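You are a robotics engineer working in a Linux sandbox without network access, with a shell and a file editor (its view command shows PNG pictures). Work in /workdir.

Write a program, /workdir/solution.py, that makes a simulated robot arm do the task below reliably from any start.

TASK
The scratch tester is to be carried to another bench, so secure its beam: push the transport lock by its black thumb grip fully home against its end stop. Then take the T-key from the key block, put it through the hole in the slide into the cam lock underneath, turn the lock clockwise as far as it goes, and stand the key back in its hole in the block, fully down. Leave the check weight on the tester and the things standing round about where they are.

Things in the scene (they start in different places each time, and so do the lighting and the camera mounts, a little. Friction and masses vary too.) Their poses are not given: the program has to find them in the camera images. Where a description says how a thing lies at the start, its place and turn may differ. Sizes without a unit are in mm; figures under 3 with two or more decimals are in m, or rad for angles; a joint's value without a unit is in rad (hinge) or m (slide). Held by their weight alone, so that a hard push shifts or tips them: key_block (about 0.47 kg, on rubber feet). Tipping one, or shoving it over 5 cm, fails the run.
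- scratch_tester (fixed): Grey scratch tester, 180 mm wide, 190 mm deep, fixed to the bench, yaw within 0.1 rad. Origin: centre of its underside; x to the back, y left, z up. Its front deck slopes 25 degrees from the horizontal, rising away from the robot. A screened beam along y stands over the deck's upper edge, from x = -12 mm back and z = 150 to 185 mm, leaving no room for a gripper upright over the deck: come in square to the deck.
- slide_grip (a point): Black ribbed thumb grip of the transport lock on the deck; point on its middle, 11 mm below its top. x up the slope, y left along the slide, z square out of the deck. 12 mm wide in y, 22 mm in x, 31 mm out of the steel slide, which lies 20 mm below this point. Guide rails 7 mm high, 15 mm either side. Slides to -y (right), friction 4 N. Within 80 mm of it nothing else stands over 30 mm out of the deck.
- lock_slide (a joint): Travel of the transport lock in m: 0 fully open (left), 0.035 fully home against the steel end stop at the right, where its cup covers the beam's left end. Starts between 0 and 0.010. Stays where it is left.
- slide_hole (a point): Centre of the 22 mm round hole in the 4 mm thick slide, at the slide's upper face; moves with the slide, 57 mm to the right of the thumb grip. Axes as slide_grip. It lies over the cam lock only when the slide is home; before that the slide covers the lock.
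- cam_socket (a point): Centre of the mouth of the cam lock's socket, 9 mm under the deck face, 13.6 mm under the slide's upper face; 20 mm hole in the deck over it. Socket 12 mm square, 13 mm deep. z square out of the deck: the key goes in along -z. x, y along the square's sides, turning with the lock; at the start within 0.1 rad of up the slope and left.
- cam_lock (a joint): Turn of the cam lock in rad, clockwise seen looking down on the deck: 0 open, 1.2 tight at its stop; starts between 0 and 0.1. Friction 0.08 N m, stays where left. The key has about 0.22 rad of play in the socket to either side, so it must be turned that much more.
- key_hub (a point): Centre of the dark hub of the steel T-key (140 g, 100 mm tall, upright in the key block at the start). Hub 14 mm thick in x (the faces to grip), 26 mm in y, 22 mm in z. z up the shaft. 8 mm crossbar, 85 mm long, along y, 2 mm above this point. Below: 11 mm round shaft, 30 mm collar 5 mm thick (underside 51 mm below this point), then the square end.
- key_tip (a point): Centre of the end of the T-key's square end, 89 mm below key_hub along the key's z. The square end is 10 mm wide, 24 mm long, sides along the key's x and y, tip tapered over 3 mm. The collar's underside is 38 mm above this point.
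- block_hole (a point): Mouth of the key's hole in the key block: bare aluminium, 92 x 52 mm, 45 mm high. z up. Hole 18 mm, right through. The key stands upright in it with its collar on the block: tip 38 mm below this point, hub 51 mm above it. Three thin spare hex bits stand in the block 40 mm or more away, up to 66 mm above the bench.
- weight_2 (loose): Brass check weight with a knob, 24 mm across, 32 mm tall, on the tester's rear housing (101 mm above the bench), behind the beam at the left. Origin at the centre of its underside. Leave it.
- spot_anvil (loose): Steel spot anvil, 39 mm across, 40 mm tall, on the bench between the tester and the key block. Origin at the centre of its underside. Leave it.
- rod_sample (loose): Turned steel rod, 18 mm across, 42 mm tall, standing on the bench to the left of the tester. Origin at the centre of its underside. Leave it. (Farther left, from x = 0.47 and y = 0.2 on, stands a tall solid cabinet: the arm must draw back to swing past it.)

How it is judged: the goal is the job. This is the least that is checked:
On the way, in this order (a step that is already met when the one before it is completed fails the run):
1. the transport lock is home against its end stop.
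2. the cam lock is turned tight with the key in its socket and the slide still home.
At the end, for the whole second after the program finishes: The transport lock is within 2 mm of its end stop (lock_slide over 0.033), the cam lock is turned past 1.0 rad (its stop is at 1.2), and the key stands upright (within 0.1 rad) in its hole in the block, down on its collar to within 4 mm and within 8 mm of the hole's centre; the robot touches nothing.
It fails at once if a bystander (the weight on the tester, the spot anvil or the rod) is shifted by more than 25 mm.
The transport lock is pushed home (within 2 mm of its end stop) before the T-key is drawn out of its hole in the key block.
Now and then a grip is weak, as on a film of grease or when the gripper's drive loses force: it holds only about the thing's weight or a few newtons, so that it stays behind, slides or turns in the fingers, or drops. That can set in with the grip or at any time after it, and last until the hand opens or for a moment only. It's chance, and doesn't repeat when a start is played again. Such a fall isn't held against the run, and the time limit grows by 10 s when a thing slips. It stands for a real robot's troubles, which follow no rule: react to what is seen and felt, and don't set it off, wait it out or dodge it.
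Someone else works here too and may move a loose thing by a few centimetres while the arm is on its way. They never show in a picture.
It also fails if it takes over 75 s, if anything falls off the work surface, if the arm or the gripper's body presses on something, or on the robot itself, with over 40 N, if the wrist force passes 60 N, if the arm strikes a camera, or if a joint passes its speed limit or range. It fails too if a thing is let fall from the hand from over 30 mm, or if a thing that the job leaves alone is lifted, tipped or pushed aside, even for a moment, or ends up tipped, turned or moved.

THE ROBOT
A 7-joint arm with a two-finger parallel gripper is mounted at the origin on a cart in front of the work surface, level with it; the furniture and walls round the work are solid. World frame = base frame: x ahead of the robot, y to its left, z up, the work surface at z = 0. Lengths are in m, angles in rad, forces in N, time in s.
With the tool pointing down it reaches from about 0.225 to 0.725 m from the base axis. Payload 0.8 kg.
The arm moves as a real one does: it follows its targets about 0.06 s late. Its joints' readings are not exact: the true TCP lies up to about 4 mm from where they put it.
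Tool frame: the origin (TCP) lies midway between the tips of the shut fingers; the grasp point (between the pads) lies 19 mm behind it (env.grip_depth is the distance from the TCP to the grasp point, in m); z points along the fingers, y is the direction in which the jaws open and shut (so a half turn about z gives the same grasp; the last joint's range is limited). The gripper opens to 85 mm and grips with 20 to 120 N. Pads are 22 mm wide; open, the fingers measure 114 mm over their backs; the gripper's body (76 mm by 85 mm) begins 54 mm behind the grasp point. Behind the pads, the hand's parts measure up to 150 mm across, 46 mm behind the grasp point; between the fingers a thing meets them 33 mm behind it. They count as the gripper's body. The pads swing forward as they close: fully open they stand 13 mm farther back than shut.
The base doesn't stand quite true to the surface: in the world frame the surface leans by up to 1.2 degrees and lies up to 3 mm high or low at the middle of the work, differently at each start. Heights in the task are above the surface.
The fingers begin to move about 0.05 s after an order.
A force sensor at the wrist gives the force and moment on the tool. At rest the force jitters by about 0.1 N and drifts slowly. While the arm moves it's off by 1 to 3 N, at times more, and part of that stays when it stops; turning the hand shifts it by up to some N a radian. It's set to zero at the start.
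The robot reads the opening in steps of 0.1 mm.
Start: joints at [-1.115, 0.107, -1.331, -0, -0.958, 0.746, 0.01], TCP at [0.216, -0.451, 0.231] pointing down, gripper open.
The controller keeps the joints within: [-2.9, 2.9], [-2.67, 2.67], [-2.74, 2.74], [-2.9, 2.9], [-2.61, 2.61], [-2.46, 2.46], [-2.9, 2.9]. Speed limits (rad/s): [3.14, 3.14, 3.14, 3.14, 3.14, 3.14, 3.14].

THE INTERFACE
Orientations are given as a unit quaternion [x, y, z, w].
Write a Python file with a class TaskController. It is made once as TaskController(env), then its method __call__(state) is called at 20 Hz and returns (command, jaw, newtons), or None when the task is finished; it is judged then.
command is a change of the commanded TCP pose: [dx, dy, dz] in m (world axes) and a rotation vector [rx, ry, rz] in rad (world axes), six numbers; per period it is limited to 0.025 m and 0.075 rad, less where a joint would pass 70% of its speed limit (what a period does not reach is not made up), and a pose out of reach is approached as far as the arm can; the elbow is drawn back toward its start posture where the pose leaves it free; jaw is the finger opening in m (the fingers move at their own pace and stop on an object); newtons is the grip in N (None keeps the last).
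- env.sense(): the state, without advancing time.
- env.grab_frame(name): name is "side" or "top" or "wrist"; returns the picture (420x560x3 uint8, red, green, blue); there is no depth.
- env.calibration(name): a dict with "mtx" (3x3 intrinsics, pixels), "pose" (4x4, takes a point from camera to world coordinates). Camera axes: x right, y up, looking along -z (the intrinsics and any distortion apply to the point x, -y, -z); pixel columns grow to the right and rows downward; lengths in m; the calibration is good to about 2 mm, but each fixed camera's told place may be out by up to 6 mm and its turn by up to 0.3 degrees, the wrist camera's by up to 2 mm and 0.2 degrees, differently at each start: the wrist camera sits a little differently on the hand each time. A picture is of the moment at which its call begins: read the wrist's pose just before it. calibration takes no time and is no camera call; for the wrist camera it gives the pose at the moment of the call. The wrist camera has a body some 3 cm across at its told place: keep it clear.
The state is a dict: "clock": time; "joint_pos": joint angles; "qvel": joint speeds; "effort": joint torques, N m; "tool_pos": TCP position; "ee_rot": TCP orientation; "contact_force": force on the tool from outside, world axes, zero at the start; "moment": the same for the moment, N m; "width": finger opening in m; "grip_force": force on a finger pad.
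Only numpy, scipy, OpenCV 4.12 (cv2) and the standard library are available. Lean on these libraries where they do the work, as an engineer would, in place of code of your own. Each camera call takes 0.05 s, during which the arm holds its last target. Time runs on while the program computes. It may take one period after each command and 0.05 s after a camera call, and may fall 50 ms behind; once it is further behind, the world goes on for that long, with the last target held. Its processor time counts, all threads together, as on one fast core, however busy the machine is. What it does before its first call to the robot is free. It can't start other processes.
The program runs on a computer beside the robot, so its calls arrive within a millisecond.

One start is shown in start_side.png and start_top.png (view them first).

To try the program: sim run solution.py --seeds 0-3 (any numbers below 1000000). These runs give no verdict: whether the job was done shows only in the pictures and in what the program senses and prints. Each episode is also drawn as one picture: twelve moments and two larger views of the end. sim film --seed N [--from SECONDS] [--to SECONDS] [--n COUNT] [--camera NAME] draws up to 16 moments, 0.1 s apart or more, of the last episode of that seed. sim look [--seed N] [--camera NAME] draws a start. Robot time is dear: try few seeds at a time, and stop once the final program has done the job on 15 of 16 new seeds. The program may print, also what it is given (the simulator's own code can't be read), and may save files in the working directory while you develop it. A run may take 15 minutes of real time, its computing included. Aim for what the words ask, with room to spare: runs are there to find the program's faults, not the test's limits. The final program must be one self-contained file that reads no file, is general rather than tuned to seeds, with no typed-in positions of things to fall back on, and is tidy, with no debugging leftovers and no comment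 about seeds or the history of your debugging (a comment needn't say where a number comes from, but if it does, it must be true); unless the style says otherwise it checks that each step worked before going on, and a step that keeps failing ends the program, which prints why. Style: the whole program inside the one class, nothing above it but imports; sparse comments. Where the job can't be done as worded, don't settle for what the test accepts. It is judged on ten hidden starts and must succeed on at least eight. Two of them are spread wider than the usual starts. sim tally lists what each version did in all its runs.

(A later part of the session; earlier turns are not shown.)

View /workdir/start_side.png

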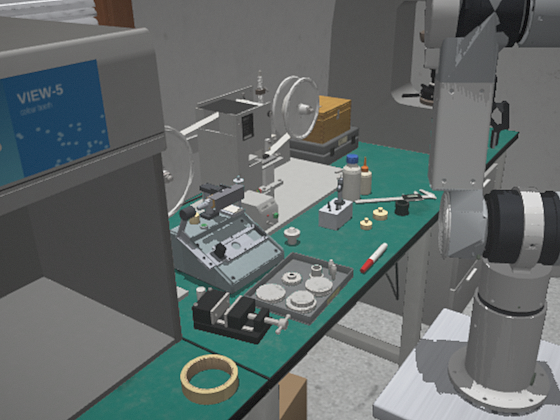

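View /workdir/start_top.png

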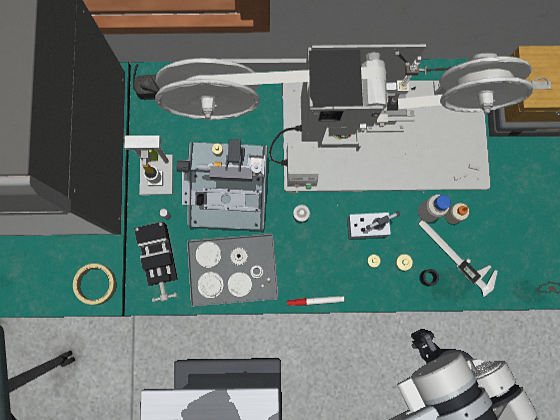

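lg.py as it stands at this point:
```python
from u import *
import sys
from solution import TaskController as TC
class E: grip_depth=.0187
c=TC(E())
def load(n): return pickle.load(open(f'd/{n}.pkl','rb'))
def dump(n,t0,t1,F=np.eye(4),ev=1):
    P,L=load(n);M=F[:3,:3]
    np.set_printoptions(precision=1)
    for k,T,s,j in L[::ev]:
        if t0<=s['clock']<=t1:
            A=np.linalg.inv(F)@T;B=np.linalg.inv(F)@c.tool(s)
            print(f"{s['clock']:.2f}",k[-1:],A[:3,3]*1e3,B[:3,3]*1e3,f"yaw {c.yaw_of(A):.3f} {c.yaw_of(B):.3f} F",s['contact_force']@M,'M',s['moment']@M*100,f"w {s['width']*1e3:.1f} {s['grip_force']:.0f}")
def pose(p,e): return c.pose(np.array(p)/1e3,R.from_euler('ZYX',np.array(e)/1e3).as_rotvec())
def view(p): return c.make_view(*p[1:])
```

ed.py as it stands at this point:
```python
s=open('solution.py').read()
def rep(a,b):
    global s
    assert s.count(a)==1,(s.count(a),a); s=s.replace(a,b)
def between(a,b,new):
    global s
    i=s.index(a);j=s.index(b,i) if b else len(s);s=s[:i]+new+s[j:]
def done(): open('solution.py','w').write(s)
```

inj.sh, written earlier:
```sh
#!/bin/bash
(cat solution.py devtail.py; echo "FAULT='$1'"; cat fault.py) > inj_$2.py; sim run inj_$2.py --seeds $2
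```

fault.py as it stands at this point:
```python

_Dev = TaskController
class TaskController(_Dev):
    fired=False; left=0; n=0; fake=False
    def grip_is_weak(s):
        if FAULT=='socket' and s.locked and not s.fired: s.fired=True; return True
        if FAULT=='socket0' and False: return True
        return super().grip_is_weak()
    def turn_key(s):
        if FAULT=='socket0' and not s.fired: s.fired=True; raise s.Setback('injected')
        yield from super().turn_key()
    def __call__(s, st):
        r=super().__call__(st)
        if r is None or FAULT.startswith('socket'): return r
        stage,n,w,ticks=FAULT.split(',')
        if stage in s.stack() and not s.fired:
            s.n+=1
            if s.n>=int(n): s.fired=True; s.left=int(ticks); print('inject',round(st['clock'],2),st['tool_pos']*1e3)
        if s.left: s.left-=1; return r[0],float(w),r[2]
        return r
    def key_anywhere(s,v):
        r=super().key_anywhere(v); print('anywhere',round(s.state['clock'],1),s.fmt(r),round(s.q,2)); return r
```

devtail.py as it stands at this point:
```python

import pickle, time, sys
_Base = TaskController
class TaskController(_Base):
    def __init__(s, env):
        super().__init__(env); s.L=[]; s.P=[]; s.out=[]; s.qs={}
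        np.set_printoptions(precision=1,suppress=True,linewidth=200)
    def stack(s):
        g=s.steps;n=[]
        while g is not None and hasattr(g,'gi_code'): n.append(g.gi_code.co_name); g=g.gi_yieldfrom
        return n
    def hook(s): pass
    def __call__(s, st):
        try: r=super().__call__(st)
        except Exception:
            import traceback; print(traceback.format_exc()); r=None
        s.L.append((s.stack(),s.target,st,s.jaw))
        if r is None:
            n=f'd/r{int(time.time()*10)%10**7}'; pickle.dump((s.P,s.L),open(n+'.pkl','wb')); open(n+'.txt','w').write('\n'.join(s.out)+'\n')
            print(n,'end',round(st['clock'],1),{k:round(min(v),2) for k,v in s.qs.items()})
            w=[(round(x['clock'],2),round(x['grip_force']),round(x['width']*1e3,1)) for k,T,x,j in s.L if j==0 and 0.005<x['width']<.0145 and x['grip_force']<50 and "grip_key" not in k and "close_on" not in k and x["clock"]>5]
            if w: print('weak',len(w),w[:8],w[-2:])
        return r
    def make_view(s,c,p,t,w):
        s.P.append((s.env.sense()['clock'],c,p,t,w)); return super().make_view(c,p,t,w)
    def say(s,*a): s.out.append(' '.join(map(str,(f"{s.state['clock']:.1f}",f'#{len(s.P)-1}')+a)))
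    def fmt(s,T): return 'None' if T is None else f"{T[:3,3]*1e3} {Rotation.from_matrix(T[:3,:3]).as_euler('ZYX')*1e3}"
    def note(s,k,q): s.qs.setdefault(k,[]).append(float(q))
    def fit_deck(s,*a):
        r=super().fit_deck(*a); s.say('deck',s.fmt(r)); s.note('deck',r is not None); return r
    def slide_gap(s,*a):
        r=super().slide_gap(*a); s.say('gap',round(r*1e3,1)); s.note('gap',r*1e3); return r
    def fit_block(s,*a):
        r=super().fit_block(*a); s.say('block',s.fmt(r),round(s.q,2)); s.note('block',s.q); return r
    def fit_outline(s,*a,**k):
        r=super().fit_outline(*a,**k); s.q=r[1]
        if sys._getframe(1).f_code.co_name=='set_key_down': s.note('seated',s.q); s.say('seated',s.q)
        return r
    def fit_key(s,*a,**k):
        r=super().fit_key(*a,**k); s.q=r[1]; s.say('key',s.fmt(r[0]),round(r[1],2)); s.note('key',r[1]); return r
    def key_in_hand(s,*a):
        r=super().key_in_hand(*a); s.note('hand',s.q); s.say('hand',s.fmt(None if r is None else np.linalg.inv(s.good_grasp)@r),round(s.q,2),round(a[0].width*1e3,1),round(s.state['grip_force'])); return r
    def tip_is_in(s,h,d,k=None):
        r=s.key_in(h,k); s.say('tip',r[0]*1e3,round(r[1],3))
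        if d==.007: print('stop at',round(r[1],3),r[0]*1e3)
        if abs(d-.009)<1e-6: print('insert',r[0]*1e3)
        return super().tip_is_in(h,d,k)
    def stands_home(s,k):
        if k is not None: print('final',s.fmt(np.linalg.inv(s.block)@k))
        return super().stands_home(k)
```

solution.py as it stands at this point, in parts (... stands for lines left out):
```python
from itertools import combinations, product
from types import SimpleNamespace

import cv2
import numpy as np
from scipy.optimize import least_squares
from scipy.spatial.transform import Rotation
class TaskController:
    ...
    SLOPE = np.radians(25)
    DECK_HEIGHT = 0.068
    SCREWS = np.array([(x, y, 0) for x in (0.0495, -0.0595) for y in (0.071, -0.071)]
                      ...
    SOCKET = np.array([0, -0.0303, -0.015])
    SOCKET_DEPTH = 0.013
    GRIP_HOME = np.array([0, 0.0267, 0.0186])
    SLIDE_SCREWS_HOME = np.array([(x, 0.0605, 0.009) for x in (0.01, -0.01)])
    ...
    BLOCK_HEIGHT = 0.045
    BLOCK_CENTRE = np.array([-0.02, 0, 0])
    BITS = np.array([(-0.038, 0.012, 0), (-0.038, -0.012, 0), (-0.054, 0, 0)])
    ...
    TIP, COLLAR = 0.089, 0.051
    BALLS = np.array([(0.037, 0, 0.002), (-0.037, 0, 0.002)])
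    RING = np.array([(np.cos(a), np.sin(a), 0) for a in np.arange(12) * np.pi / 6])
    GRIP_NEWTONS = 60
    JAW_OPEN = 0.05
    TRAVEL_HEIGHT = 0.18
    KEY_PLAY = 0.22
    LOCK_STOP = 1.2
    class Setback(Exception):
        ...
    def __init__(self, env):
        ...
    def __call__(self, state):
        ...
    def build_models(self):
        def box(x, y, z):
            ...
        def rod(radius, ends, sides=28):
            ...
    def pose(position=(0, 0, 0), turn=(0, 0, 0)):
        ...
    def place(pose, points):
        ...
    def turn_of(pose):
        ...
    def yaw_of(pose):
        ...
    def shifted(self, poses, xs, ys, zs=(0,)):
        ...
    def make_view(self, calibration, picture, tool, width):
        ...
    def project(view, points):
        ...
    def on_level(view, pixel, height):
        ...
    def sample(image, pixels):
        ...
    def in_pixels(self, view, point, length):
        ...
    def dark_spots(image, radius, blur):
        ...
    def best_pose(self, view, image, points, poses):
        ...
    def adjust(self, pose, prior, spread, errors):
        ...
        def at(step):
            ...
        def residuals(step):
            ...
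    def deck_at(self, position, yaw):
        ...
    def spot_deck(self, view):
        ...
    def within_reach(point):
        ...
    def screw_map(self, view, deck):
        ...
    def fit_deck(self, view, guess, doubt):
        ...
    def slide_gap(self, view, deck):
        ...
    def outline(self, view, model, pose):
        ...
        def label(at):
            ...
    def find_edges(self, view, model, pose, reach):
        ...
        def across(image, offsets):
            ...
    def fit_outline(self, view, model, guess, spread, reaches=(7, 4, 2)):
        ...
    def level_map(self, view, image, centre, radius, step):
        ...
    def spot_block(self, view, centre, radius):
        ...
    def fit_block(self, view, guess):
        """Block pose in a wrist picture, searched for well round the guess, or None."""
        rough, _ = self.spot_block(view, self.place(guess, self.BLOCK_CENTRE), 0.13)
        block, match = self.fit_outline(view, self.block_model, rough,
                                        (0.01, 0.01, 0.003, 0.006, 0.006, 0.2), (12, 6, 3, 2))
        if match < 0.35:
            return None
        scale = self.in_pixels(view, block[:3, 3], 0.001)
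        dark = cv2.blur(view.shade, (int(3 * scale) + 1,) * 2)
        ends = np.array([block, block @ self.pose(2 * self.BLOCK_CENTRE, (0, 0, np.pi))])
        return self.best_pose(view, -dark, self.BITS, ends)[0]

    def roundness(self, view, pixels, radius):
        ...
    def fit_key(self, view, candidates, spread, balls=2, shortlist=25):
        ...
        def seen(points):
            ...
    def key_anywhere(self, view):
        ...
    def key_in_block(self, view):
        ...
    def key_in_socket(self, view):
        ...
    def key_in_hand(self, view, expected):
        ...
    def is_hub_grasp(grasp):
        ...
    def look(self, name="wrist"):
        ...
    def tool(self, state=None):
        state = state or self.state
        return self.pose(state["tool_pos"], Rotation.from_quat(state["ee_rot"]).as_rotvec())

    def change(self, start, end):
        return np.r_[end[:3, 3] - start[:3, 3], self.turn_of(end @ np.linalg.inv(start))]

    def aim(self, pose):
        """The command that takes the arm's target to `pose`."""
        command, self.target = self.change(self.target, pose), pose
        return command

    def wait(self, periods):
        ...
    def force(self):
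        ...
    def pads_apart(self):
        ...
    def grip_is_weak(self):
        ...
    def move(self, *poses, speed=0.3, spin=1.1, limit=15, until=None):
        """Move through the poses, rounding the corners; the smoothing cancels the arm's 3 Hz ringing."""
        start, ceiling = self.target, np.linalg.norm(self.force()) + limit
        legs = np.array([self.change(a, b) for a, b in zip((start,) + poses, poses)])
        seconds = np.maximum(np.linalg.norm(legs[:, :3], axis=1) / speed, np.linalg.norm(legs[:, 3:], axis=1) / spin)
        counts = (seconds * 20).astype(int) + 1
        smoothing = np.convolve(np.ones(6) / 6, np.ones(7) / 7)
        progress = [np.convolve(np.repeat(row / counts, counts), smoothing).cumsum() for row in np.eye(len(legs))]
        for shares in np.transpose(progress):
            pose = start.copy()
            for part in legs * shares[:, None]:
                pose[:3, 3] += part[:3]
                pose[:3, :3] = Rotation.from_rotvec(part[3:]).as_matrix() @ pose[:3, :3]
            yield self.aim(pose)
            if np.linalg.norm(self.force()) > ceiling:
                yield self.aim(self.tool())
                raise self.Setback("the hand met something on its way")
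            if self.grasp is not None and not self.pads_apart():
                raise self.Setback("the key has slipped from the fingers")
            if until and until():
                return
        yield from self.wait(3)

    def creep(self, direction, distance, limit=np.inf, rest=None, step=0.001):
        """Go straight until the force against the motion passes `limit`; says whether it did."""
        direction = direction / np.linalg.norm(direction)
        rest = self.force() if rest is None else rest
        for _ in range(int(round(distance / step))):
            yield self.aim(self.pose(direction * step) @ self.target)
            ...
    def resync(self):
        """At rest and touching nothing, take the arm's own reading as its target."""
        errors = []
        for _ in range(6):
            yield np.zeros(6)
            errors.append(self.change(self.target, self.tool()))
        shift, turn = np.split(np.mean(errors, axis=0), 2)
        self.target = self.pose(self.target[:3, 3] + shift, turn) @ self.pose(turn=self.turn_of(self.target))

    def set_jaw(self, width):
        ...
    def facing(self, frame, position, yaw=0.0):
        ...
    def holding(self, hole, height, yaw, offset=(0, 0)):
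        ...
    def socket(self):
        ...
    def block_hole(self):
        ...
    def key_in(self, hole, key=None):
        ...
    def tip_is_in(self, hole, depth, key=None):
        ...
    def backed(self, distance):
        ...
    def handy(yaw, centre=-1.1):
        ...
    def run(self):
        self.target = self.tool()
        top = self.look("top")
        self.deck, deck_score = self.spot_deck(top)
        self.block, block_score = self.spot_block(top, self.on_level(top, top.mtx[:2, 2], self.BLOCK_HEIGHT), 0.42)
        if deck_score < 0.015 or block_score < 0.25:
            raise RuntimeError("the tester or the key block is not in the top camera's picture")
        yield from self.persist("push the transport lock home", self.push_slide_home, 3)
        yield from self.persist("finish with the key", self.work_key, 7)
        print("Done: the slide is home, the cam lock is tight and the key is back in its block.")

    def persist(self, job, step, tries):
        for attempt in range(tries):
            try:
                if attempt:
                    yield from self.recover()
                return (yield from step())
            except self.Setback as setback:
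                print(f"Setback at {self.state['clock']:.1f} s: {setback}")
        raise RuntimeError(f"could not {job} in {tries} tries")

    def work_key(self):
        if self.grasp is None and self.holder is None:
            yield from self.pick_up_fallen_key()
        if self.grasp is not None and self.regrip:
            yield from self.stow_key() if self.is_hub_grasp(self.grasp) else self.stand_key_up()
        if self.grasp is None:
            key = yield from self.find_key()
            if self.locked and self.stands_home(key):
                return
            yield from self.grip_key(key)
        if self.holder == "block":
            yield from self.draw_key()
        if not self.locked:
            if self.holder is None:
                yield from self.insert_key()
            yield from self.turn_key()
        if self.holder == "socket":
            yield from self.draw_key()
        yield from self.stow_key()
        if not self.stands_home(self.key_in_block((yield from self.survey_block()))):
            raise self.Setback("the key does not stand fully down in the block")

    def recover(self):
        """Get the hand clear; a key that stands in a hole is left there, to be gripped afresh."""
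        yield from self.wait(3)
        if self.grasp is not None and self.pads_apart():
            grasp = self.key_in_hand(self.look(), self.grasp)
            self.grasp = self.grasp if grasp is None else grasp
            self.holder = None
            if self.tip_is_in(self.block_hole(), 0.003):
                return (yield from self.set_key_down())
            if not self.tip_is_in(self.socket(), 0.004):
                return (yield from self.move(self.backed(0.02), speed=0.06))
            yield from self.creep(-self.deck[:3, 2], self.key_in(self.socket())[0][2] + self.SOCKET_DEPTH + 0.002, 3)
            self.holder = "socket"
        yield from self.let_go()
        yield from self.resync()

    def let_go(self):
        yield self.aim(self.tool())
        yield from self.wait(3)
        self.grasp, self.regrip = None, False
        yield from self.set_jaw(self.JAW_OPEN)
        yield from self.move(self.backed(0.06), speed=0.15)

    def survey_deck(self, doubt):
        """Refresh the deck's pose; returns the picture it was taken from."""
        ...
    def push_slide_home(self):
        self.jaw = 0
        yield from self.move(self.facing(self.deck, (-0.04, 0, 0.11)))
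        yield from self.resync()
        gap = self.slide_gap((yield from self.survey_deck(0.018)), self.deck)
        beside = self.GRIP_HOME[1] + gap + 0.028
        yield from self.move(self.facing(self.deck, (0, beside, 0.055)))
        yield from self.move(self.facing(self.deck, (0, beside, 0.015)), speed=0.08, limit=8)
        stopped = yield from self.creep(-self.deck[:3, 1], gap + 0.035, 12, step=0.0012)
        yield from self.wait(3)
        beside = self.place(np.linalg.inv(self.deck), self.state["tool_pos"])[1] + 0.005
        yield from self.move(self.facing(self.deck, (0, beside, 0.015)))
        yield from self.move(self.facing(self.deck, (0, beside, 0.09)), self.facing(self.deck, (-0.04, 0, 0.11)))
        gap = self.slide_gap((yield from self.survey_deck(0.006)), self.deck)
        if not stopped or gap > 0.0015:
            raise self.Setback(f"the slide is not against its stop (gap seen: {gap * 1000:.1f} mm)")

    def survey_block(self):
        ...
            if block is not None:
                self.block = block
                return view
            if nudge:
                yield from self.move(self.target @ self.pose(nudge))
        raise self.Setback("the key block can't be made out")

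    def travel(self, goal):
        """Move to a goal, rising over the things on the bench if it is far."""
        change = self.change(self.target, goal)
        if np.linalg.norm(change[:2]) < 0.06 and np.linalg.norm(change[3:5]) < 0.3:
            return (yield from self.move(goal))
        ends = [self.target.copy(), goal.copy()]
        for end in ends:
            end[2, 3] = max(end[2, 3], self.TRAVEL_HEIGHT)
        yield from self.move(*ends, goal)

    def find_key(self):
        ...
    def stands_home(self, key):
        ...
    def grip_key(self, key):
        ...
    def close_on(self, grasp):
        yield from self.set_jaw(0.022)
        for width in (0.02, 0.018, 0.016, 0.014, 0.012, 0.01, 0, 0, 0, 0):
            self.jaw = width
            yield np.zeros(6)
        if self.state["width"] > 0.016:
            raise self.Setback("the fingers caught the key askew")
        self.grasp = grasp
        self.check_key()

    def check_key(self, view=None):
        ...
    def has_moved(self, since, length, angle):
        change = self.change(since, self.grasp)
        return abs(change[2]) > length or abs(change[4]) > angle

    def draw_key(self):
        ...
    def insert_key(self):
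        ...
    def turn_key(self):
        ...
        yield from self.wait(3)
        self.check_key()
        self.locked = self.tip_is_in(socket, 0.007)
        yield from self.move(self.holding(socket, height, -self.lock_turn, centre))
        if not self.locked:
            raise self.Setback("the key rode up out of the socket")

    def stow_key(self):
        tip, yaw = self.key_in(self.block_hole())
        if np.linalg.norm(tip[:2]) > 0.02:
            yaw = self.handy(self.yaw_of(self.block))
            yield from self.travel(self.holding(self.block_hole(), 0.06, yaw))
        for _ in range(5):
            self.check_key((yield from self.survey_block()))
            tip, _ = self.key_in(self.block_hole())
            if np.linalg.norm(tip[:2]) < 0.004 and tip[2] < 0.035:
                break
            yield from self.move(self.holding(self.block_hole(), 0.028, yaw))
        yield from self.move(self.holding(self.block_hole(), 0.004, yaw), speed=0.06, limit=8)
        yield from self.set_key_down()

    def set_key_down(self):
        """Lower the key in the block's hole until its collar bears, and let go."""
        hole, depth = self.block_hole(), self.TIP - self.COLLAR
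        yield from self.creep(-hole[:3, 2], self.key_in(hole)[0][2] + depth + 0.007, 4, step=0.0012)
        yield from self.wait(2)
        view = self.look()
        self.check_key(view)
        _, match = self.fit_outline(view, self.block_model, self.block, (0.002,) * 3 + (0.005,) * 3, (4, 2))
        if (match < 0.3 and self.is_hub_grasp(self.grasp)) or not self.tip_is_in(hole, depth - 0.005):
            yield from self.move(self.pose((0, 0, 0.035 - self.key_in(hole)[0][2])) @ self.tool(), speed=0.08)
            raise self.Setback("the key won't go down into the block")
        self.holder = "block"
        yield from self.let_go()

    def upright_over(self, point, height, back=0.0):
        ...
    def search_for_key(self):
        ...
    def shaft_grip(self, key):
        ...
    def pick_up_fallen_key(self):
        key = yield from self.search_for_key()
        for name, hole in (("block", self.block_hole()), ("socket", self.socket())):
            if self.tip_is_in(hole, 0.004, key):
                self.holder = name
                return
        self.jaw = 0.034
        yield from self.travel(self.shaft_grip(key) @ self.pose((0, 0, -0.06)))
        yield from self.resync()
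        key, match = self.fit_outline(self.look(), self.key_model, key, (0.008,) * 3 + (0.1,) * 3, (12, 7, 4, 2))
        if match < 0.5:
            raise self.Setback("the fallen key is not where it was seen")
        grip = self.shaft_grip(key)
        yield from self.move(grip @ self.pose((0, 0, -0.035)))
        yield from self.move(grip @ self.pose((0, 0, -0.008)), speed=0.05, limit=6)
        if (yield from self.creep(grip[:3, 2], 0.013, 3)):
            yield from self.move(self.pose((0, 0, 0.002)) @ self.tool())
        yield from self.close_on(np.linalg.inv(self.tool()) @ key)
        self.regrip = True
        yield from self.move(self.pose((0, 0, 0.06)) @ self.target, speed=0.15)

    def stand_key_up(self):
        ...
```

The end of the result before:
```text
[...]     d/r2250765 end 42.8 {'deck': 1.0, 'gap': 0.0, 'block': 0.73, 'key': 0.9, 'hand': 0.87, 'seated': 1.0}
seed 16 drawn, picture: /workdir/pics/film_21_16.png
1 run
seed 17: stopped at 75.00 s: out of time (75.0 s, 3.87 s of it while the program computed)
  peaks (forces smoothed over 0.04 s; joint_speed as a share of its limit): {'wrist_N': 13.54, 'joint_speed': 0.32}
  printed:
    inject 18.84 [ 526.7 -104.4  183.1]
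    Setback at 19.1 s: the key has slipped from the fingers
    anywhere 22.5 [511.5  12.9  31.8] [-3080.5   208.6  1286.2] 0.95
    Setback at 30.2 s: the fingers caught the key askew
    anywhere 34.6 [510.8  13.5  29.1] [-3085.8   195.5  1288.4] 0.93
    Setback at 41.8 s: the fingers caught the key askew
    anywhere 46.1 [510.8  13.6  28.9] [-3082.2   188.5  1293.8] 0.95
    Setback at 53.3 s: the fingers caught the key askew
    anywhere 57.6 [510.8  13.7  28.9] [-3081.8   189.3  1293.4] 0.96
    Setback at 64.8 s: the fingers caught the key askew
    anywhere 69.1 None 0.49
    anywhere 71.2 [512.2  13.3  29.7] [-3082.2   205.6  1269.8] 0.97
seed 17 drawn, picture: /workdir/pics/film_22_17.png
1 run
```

```bash
cd /workdir; sim film --seed 17 --from 22 --to 31 --n 6 --camera wrist; python3 -c "
from lg import *
P,L=load('r2250582')
save('z.png',np.vstack([np.hstack([p[2] for p in P[i:i+2]]) for i in (-4,len(P)-2)]),1.5)
"; ls pics | grep part
```

View /workdir/z.png

```text
picture: /workdir/pics/part_1_17.png
part_0_13.png
part_1_17.png
```

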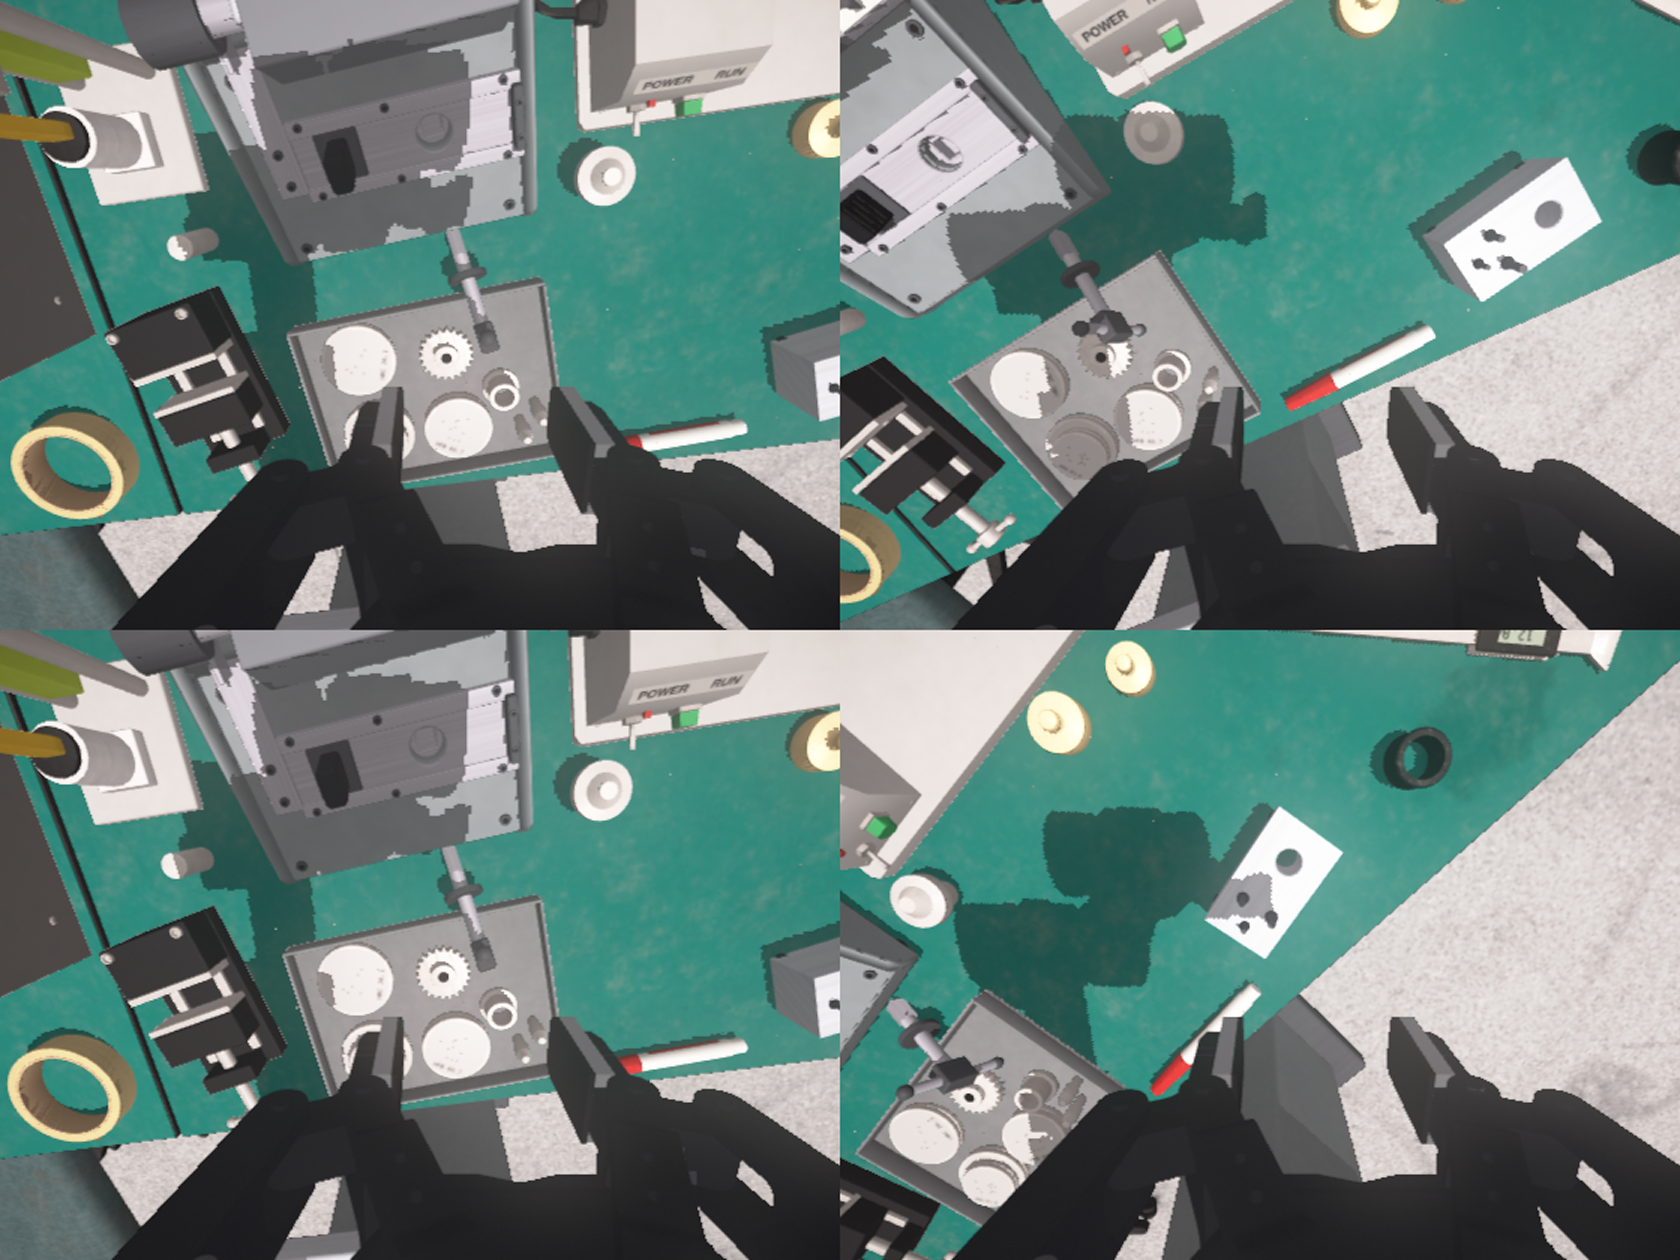

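View /workdir/pics/part_1_17.png

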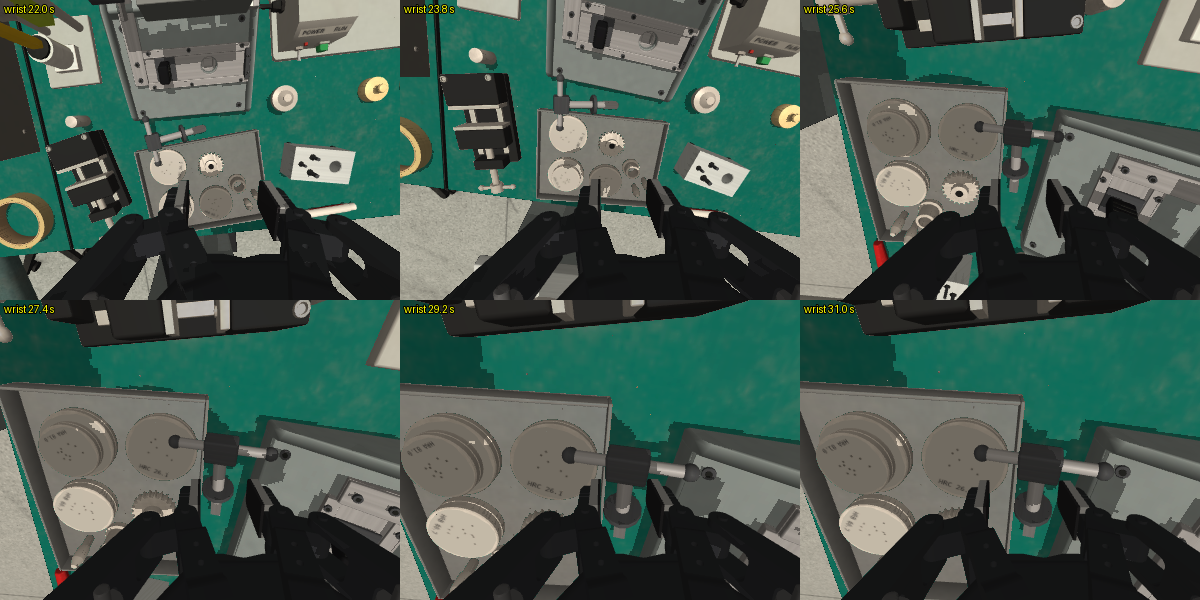

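```bash
cd /workdir; python3 - <<'E'
from ed import *
rep('''        self.jaw = 0.034
        yield from self.travel(''','''        askew = abs(self.shaft_grip(key)[:3, 1] @ key[:3, 2])
        self.jaw = 0.02 + 0.05 * askew
        yield from self.travel(''')
rep('''        yield from self.set_jaw(0.022)
        for width in (0.02, 0.018,''','''        yield from self.set_jaw(0.02)
        for width in (0.018,''')
between("    def persist(","    def work_key(",'''    def persist(self, job, step):
        """Carry out a step, recovering from setbacks until the same one has come three times."""
        setbacks = []
        while not setbacks or setbacks.count(setbacks[-1]) < 3:
            try:
                if setbacks:
                    yield from self.recover()
                return (yield from step())
            except self.Setback as setback:
                print(f"Setback at {self.state['clock']:.1f} s: {setback}")
                setbacks.append(str(setback))
        raise RuntimeError(f"could not {job}: {setbacks[-1]}")

''')
rep("self.push_slide_home, 3)","self.push_slide_home)");rep("self.work_key, 7)","self.work_key)")
rep('''f"the slide is not against its stop (gap seen: {gap * 1000:.1f} mm)"''','''"the slide is not against its stop"''')
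rep('''        yield from self.set_jaw(self.JAW_OPEN)
        yield from self.move(self.backed(0.06), speed=0.15)''','''        yield from self.set_jaw(self.JAW_OPEN if self.holder else self.state["width"] + 0.008)
        yield from self.move(self.backed(0.06), speed=0.15)''')
done()
s=open('fault.py').read()
s=s.replace("FAULT.startswith('socket'): return r","',' not in FAULT: return r")+'''    def grip_key(s,key):
        if FAULT=='tilt' and not s.fired:
            s.fired=True; s.keep=s.good_grasp; s.good_grasp=s.good_grasp@s.pose((0,0,-.009),(0,.38,0))
            yield from s.move(key@s.pose((0,0,.05))@np.linalg.inv(s.good_grasp))
        yield from super().grip_key(key)
    def insert_key(s):
        if FAULT=='tilt':
            if s.good_grasp is not s.keep: s.good_grasp=s.keep; s.grasp=s.keep
        yield from super().insert_key()
'''
open('fault.py','w').write(s)
E
(./inj.sh tilt 18 > o1 & ./inj.sh insert_key,36,0.0142,3 17 > o4 & ./inj.sh draw_key,6,0.02,14 19 > o2; wait); cat o1 o4 o2
```

```text
seed 18: stopped at 75.00 s: out of time (75.0 s, 8.82 s of it while the program computed)
  peaks (forces smoothed over 0.04 s; joint_speed as a share of its limit): {'wrist_N': 14.43, 'joint_speed': 0.28}
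  printed:
    Setback at 18.1 s: the grip gave as the key was drawn
    Setback at 36.3 s: the key won't go down into the block
    Setback at 60.6 s: the grip gave as the key was drawn
seed 18 drawn, picture: /workdir/pics/film_24_18.png
1 run
seed 17: ran (30.18 s, 3.18 s of it while the program computed)
  peaks (forces smoothed over 0.04 s; joint_speed as a share of its limit): {'wrist_N': 13.53, 'joint_speed': 0.31}
  printed:
    inject 18.78 [ 526.6 -104.4  183.1]
    Setback at 19.1 s: the key has slipped from the fingers
    anywhere 22.3 None 0.38
    anywhere 24.1 None 0.43
    anywhere 26.0 None 0.43
    anywhere 28.1 None 0.41
    Stopped: the key has fallen and can't be found
    d/r2251833 end 28.1 {'deck': 1.0, 'gap': 0.0, 'block': 0.91, 'key': 0.38, 'hand': 0.97}
    weak 4 [(18.88, 0, 14.2), (18.93, 0, 14.2), (18.98, 0, 14.2), (19.03, 0, 8.3)] [(18.98, 0, 14.2), (19.03, 0, 8.3)]
seed 17 drawn, picture: /workdir/pics/film_26_17.png
1 run
seed 19: ran (43.26 s, 1.01 s of it while the program computed)
  peaks (forces smoothed over 0.04 s; joint_speed as a share of its limit): {'wrist_N': 14.43, 'joint_speed': 0.27}
  printed:
    inject 14.93 [ 478.8 -309.8   71.3]
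    Setback at 15.0 s: the grip gave as the key was drawn
    insert [ -0.1   0.7 -12.9]
    stop at -1.597 [  0.7   1.1 -12.7]
    final [ 2.6  1.4 50.3] [-3.4  7.6  4.7]
    Done: the slide is home, the cam lock is tight and the key is back in its block.
    d/r2251980 end 41.8 {'deck': 1.0, 'gap': 0.2, 'block': 0.72, 'key': 0.93, 'hand': 0.91, 'seated': 0.88}
seed 19 drawn, picture: /workdir/pics/film_25_19.png
1 run
```

```bash
cd /workdir; sim film --seed 18 --from 13 --to 40 --n 16 --camera wrist; python3 -c "
from lg import *
P,L=load('r2251833')
save('z.png',np.vstack([np.hstack([p[2] for p in P[i:i+2]]) for i in (-4,len(P)-2)]),1.3)
"
```

View /workdir/pics/part_2_18.png

View /workdir/z.png

```text
picture: /workdir/pics/part_2_18.png
```

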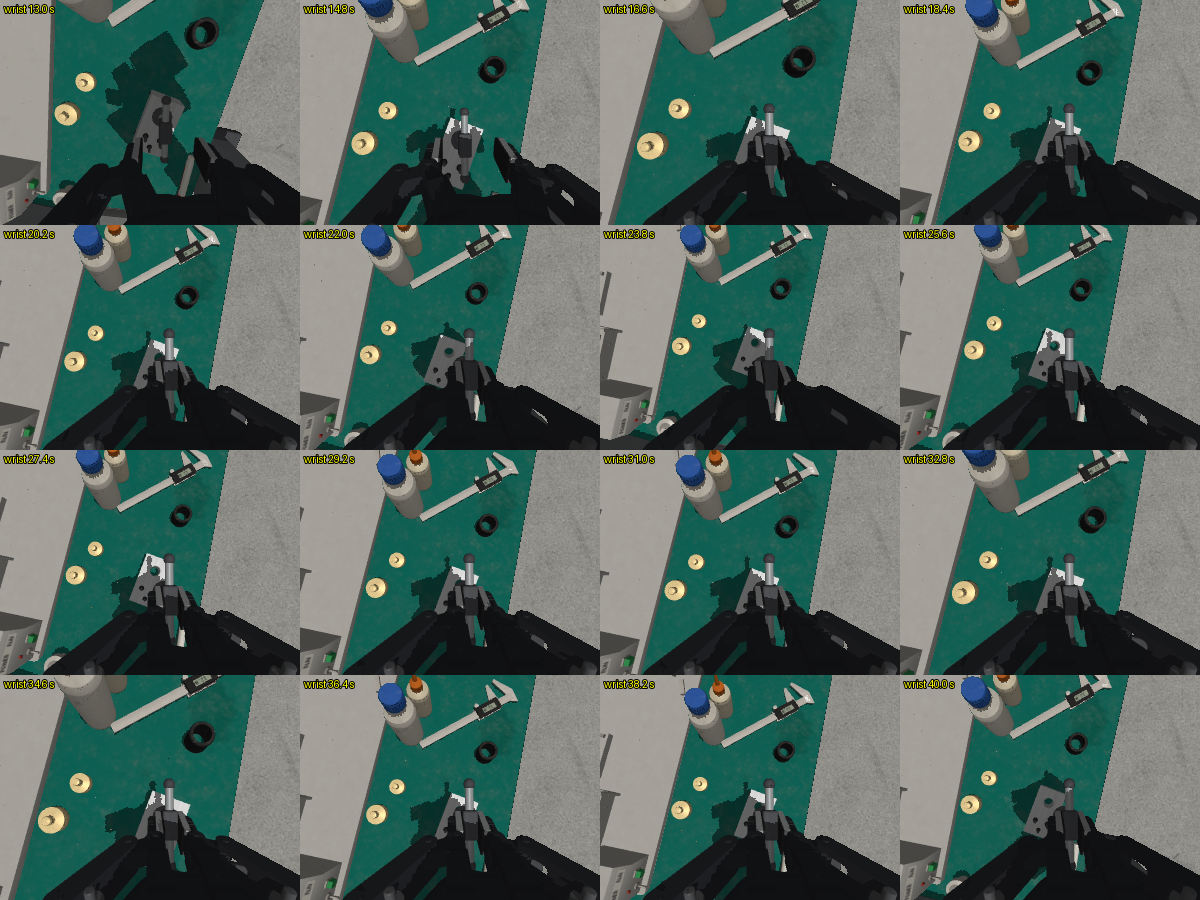

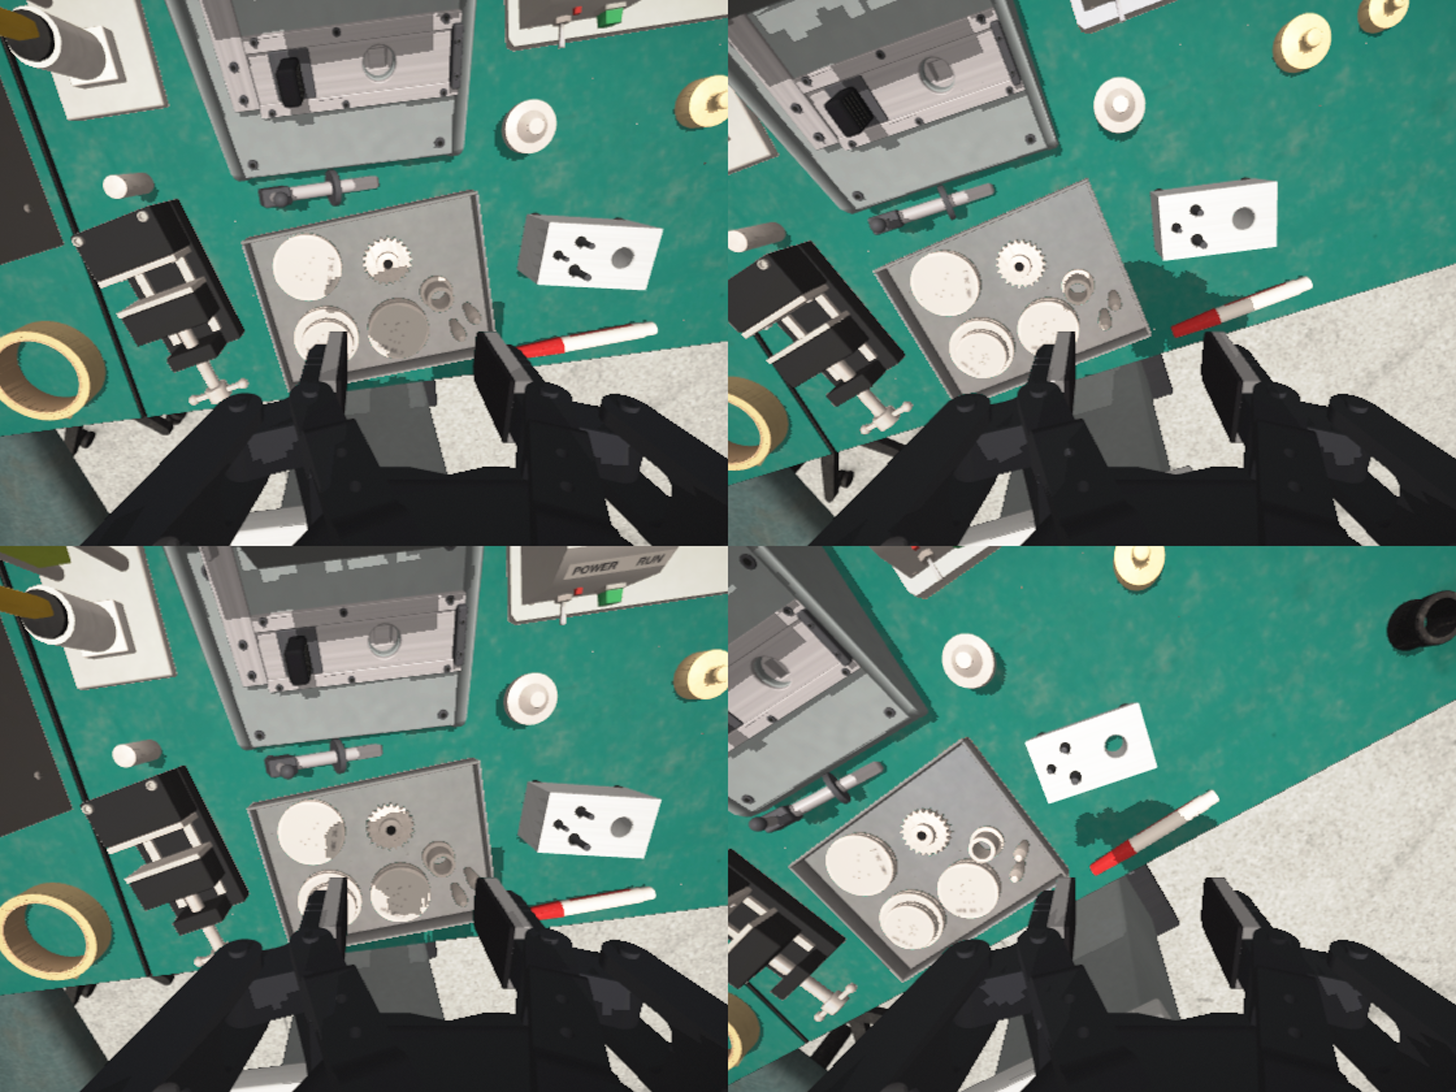

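```bash
cd /workdir; python3 - <<'E'
from ed import *
rep('''            yield self.aim(pose)
            if np.linalg.norm(self.force()) > ceiling:''','''            command = self.aim(pose)
            yield command
            if np.linalg.norm(self.force()) > ceiling:''')
rep('''            if until and until():
                return
        yield from self.wait(3)
''','''            if until and until():
                yield from self.brake(command)
                return True
        yield from self.wait(3)
        return False

    def brake(self, command):
        for share in np.linspace(1, 0, 7)[1:]:
            yield self.aim(self.changed(self.target, share * command))
''')
rep('''            pose = start.copy()
            for part in legs * shares[:, None]:
                pose[:3, 3] += part[:3]
                pose[:3, :3] = Rotation.from_rotvec(part[3:]).as_matrix() @ pose[:3, :3]
            command = self.aim(pose)
''','''            command = self.aim(reduce(self.changed, legs * shares[:, None], start))
''')
rep("from itertools","from functools import reduce\nfrom itertools")
rep('''    def aim(self''','''    def changed(self, pose, change):
        return self.pose(pose[:3, 3] + change[:3], change[3:]) @ self.pose(turn=self.turn_of(pose))

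    def aim(self''')
rep('''        shift, turn = np.split(np.mean(errors, axis=0), 2)
        self.target = self.pose(self.target[:3, 3] + shift, turn) @ self.pose(turn=self.turn_of(self.target))
''','''        self.target = self.changed(self.target, np.mean(errors, axis=0))
''')
rep('''smoothing cancels the arm's 3 Hz ringing."""''','''smoothing cancels the arm's 3 Hz ringing.

        Says whether `until` cut the move short.
        """''')
rep("def travel(self, goal):","def travel(self, goal, until=None):")
rep("return (yield from self.move(goal))","return (yield from self.move(goal, until=until))")
rep("        yield from self.move(*ends, goal)","        return (yield from self.move(*ends, goal, until=until))")
rep("abs(change[4]) > angle","np.linalg.norm(change[3:]) > angle")
between("    def insert_key(","    def turn_key(",'''    def is_crooked(self):
        return self.has_moved(self.good_grasp, 0.012, 0.15)

    def demand_sound_grip(self, view=None):
        self.check_key(view)
        if self.grip_is_weak() or self.is_crooked():
            self.regrip = True
            raise self.Setback("the grip gave on the way to the lock")

    def insert_key(self):
        while (yield from self.travel(self.holding(self.socket(), 0.045, 0, (-0.025, 0)), self.grip_is_weak)):
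            self.demand_sound_grip()
        self.demand_sound_grip((yield from self.survey_deck(0.006)))
        socket, yaw = self.socket(), -self.lock_turn
        yield from self.move(self.holding(socket, 0.026, yaw))
        for offset in ((0, 0), (0, 0), (-0.0018, 0), (0.0018, 0), (0, 0.0018), (0, -0.0018)):
            self.demand_sound_grip()
            yield from self.move(self.holding(socket, 0.004, yaw, offset), speed=0.06, limit=8)
            yield from self.creep(-socket[:3, 2], self.SOCKET_DEPTH + 0.011, 4)
            yield from self.wait(2)
            self.check_key()
            if self.tip_is_in(socket, self.SOCKET_DEPTH - 0.004):
                self.holder = "socket"
                return
            yield from self.move(self.pose(socket[:3, 2] * 0.005) @ self.tool())
        raise self.Setback("the key won't go into the socket")

''')
between("    def recover(","    def let_go(",'''    def recover(self):
        """Get the hand clear; a key that stands in a hole is left there, to be gripped afresh."""
        yield from self.wait(3)
        if self.grasp is not None and self.pads_apart():
            grasp = self.key_in_hand(self.look(), self.grasp)
            self.grasp = self.grasp if grasp is None else grasp
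            self.holder = None
            tip, _ = self.key_in(self.socket())
            if self.tip_is_in(self.block_hole(), 0.003):
                return (yield from self.set_key_down())
            if not self.tip_is_in(self.socket(), 0.004):
                if np.linalg.norm(tip) < 0.03:
                    yield from self.move(self.pose(self.deck[:3, 2] * (0.035 - tip[2])) @ self.target, speed=0.06)
                return
            yield from self.creep(-self.deck[:3, 2], tip[2] + self.SOCKET_DEPTH + 0.002, 3)
            self.holder = "socket"
        yield from self.let_go()
        yield from self.resync()

''')
between("    def stow_key(","    def set_key_down(",'''    def stow_key(self):
        yaw = self.handy(self.yaw_of(self.block))
        if self.is_crooked() or np.linalg.norm(self.key_in(self.block_hole())[0][:2]) > 0.02:
            yield from self.travel(self.facing(self.block_hole(), (0, 0, 0.11 + self.grasp[2, 3] + 0.04), yaw))
        else:
            yaw = self.key_in(self.block_hole())[1]
        self.check_key((yield from self.survey_block()))
        for _ in range(4):
            yield from self.move(self.holding(self.block_hole(), 0.028, yaw))
            # A hand that leans to keep a crooked key plumb hides the block from the camera.
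            self.check_key(None if self.is_crooked() else (yield from self.survey_block()))
            if np.linalg.norm(self.key_in(self.block_hole())[0][:2]) < 0.004:
                break
        yield from self.move(self.holding(self.block_hole(), 0.004, yaw), speed=0.06, limit=8)
        yield from self.set_key_down()

''')
rep("(0, 0, 0.11 + self.grasp[2, 3] + 0.04)","(0, 0, 0.15 + self.grasp[2, 3])")
rep("(match < 0.3 and self.is_hub_grasp(self.grasp))","(match < 0.3 and not self.is_crooked())")
rep('''        if match < 0.35:
            return None
        scale = self.in_pixels(view, block[:3, 3], 0.001)
        dark = cv2.blur(view.shade, (int(3 * scale) + 1,) * 2)
        ends = np.array([block, block @ self.pose(2 * self.BLOCK_CENTRE, (0, 0, np.pi))])
        return self.best_pose(view, -dark, self.BITS, ends)[0]
''','''        if match < 0.55:
            return None
        ends = np.array([block, block @ self.pose(2 * self.BLOCK_CENTRE, (0, 0, np.pi))])
        if self.grasp is not None:
            return ends[np.argmax(ends[:, :3, 0] @ guess[:3, 0])]
        dark = cv2.blur(view.shade, (int(self.in_pixels(view, block[:3, 3], 0.003)) + 1,) * 2)
        return self.best_pose(view, -dark, self.BITS, ends)[0]
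''')
rep('''        """Block pose in a wrist picture, searched for well round the guess, or None."""''','''        """Block pose in a wrist picture, or None; the bits tell its ends apart unless the held key hides them."""''')
done()
s=open('fault.py').read()
s=s[:s.index("    def grip_key(")]+'''    def grip_key(s,key):
        keep=s.good_grasp
        if FAULT=='tilt' and not s.fired:
            s.fired=True; s.good_grasp=keep@s.pose((0,0,-.009),(0,.3,0)); s.keep=keep
            yield from s.move(key@s.pose((0,0,.05))@np.linalg.inv(s.good_grasp))
        yield from super().grip_key(key)
    def draw_key(s):
        if FAULT=='tilt' and s.good_grasp is not s.keep:
            s.good_grasp=s.keep; yield from s.move(s.pose((0,0,.055))@s.target,speed=.08); s.holder=None; s.grasp=s.keep
        else: yield from super().draw_key()
'''
s=s.replace("        if FAULT=='socket0' and False: return True\n","        if FAULT=='weak' and not s.fired:\n            if s.n>=22 and s.grasp is None: s.fired=True\n            s.n+='insert_key' in s.L[-1][0]\n            if s.n>=22: s.fired=s.holder=='block'; return not s.fired\n")
open('fault.py','w').write(s)
s=open('devtail.py').read()
s=s.replace("        s.L.append(","        if st['clock']>74: r=None; print('TIME')\n        s.L.append(")
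s=s.replace("            if w: print","            B=np.array(s.B); print('block spread',np.ptp(B,axis=0)*1e3) if len(B) and np.ptp(B,axis=0).max()>.012 else 0\n            if w: print").replace("s.qs={}","s.qs={}; s.B=[]").replace("r=super().fit_block(*a);","r=super().fit_block(*a); s.B+=[s.place(x,s.BLOCK_CENTRE) for x in (a[1],r) if x is not None];")
open('devtail.py','w').write(s)
E
(./inj.sh tilt 18 > o1 & ./inj.sh weak 20 > o2; wait); cat o1 o2; grep -h hand $(grep -o 'd/r[0-9]*' o1).txt
```

```text
seed 18: ran (52.4 s, 1.4 s of it while the program computed)
  peaks (forces smoothed over 0.04 s; joint_speed as a share of its limit): {'wrist_N': 14.43, 'joint_speed': 0.28}
  printed:
    Setback at 18.1 s: the grip gave on the way to the lock
    insert [  0.8  -0.5 -11.6]
    stop at -1.612 [ -0.5   3.1 -12.1]
    final [ 1.4  1.4 49.9] [-2.7  5.8  7.2]
    Done: the slide is home, the cam lock is tight and the key is back in its block.
    d/r2253643 end 50.9 {'deck': 1.0, 'gap': 0.4, 'block': 0.64, 'key': 0.9, 'hand': 0.85, 'seated': 0.86}
    weak 146 [(16.36, 28, 13.5), (16.41, 27, 13.5), (16.46, 27, 13.5), (16.51, 27, 13.5), (16.56, 27, 13.5), (16.61, 27, 13.5), (16.66, 26, 13.5), (16.71, 26, 13.5)] [(24.2, 31, 13.3), (24.25, 31, 13.3)]
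seed 18 drawn, picture: /workdir/pics/film_27_18.png
1 run
seed 20: ran (51.77 s, 1.22 s of it while the program computed)
  peaks (forces smoothed over 0.04 s; joint_speed as a share of its limit): {'wrist_N': 15.85, 'joint_speed': 0.36}
  printed:
    Setback at 18.1 s: the grip gave on the way to the lock
    insert [  0.3   0.1 -12.4]
    stop at -1.611 [ -1.1  -0.3 -11.6]
    final [ 0.8  1.7 50.3] [-3.2 -5.3  5.8]
    Done: the slide is home, the cam lock is tight and the key is back in its block.
    d/r2253626 end 50.2 {'deck': 1.0, 'gap': 0.2, 'block': 0.71, 'key': 0.85, 'hand': 0.82, 'seated': 1.0}
seed 20 drawn, picture: /workdir/pics/film_28_20.png
1 run
15.5 #5 hand [-0.1 -0.3 -0.4] [-0.3  2.4  2.7] 0.99 50.0 0
16.3 #6 hand [ 0.1 -1.1 -0.2] [-0.8  3.4  3.3] 0.85 12.8 60
18.1 #7 hand [ -0.1  -1.1 -10.2] [ -1.3 274.1   1.1] 0.9 13.5 26
18.4 #8 hand [ -0.1  -1.1 -10.2] [ -1.8 274.1   1.7] 0.9 13.5 26
19.6 #9 hand [  0.6  -1.2 -12.9] [ -0.6 127.6   2.2] 0.91 13.3 26
20.8 #10 hand [  0.6  -1.2 -13. ] [ -0.4 126.9   2. ] 0.96 13.3 26
24.1 #11 hand [ 1.5 -1.2 -8.3] [ -0.2 139.2   3.1] 0.96 13.3 31
29.1 #14 hand [ 0.  -0.4  0.4] [ 0.1 -0.2 -2.8] 0.97 50.0 0
29.8 #15 hand [ 0.  -1.1  0.3] [-1.6  4.9 -0.9] 0.98 13.1 59
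31.3 #16 hand [ 0.  -1.   0.3] [-2.1  5.5 -0.4] 0.98 13.1 59
33.9 #17 hand [ 0.2 -0.8  0.7] [-2.9  1.2  2.2] 0.92 13.1 58
34.8 #18 hand [ 0.2 -0.9  0.7] [-0.8 -0.2 -0.2] 0.88 13.1 59
36.9 #19 hand [ 0.4 -0.9  1. ] [ 1.6  0.5 -1.1] 0.94 13.1 60
40.4 #20 hand [ 0.  -1.1  0.3] [ 0.8  4.8 -0.2] 0.96 13.1 58
43.0 #21 hand [ 0.5 -1.1  1.1] [ 3.   5.8 -0.8] 0.89 13.1 59
45.0 #22 hand [ 0.  -1.1  0.3] [0.7 5.2 1.8] 0.9 13.1 59
46.0 #23 hand [ 0.  -1.1  0.3] [0.6 5.2 1.3] 0.98 13.1 59
49.2 #24 hand [ 0.1 -1.1  0.5] [-0.2  7.5  1.3] 0.98 13.1 60
```

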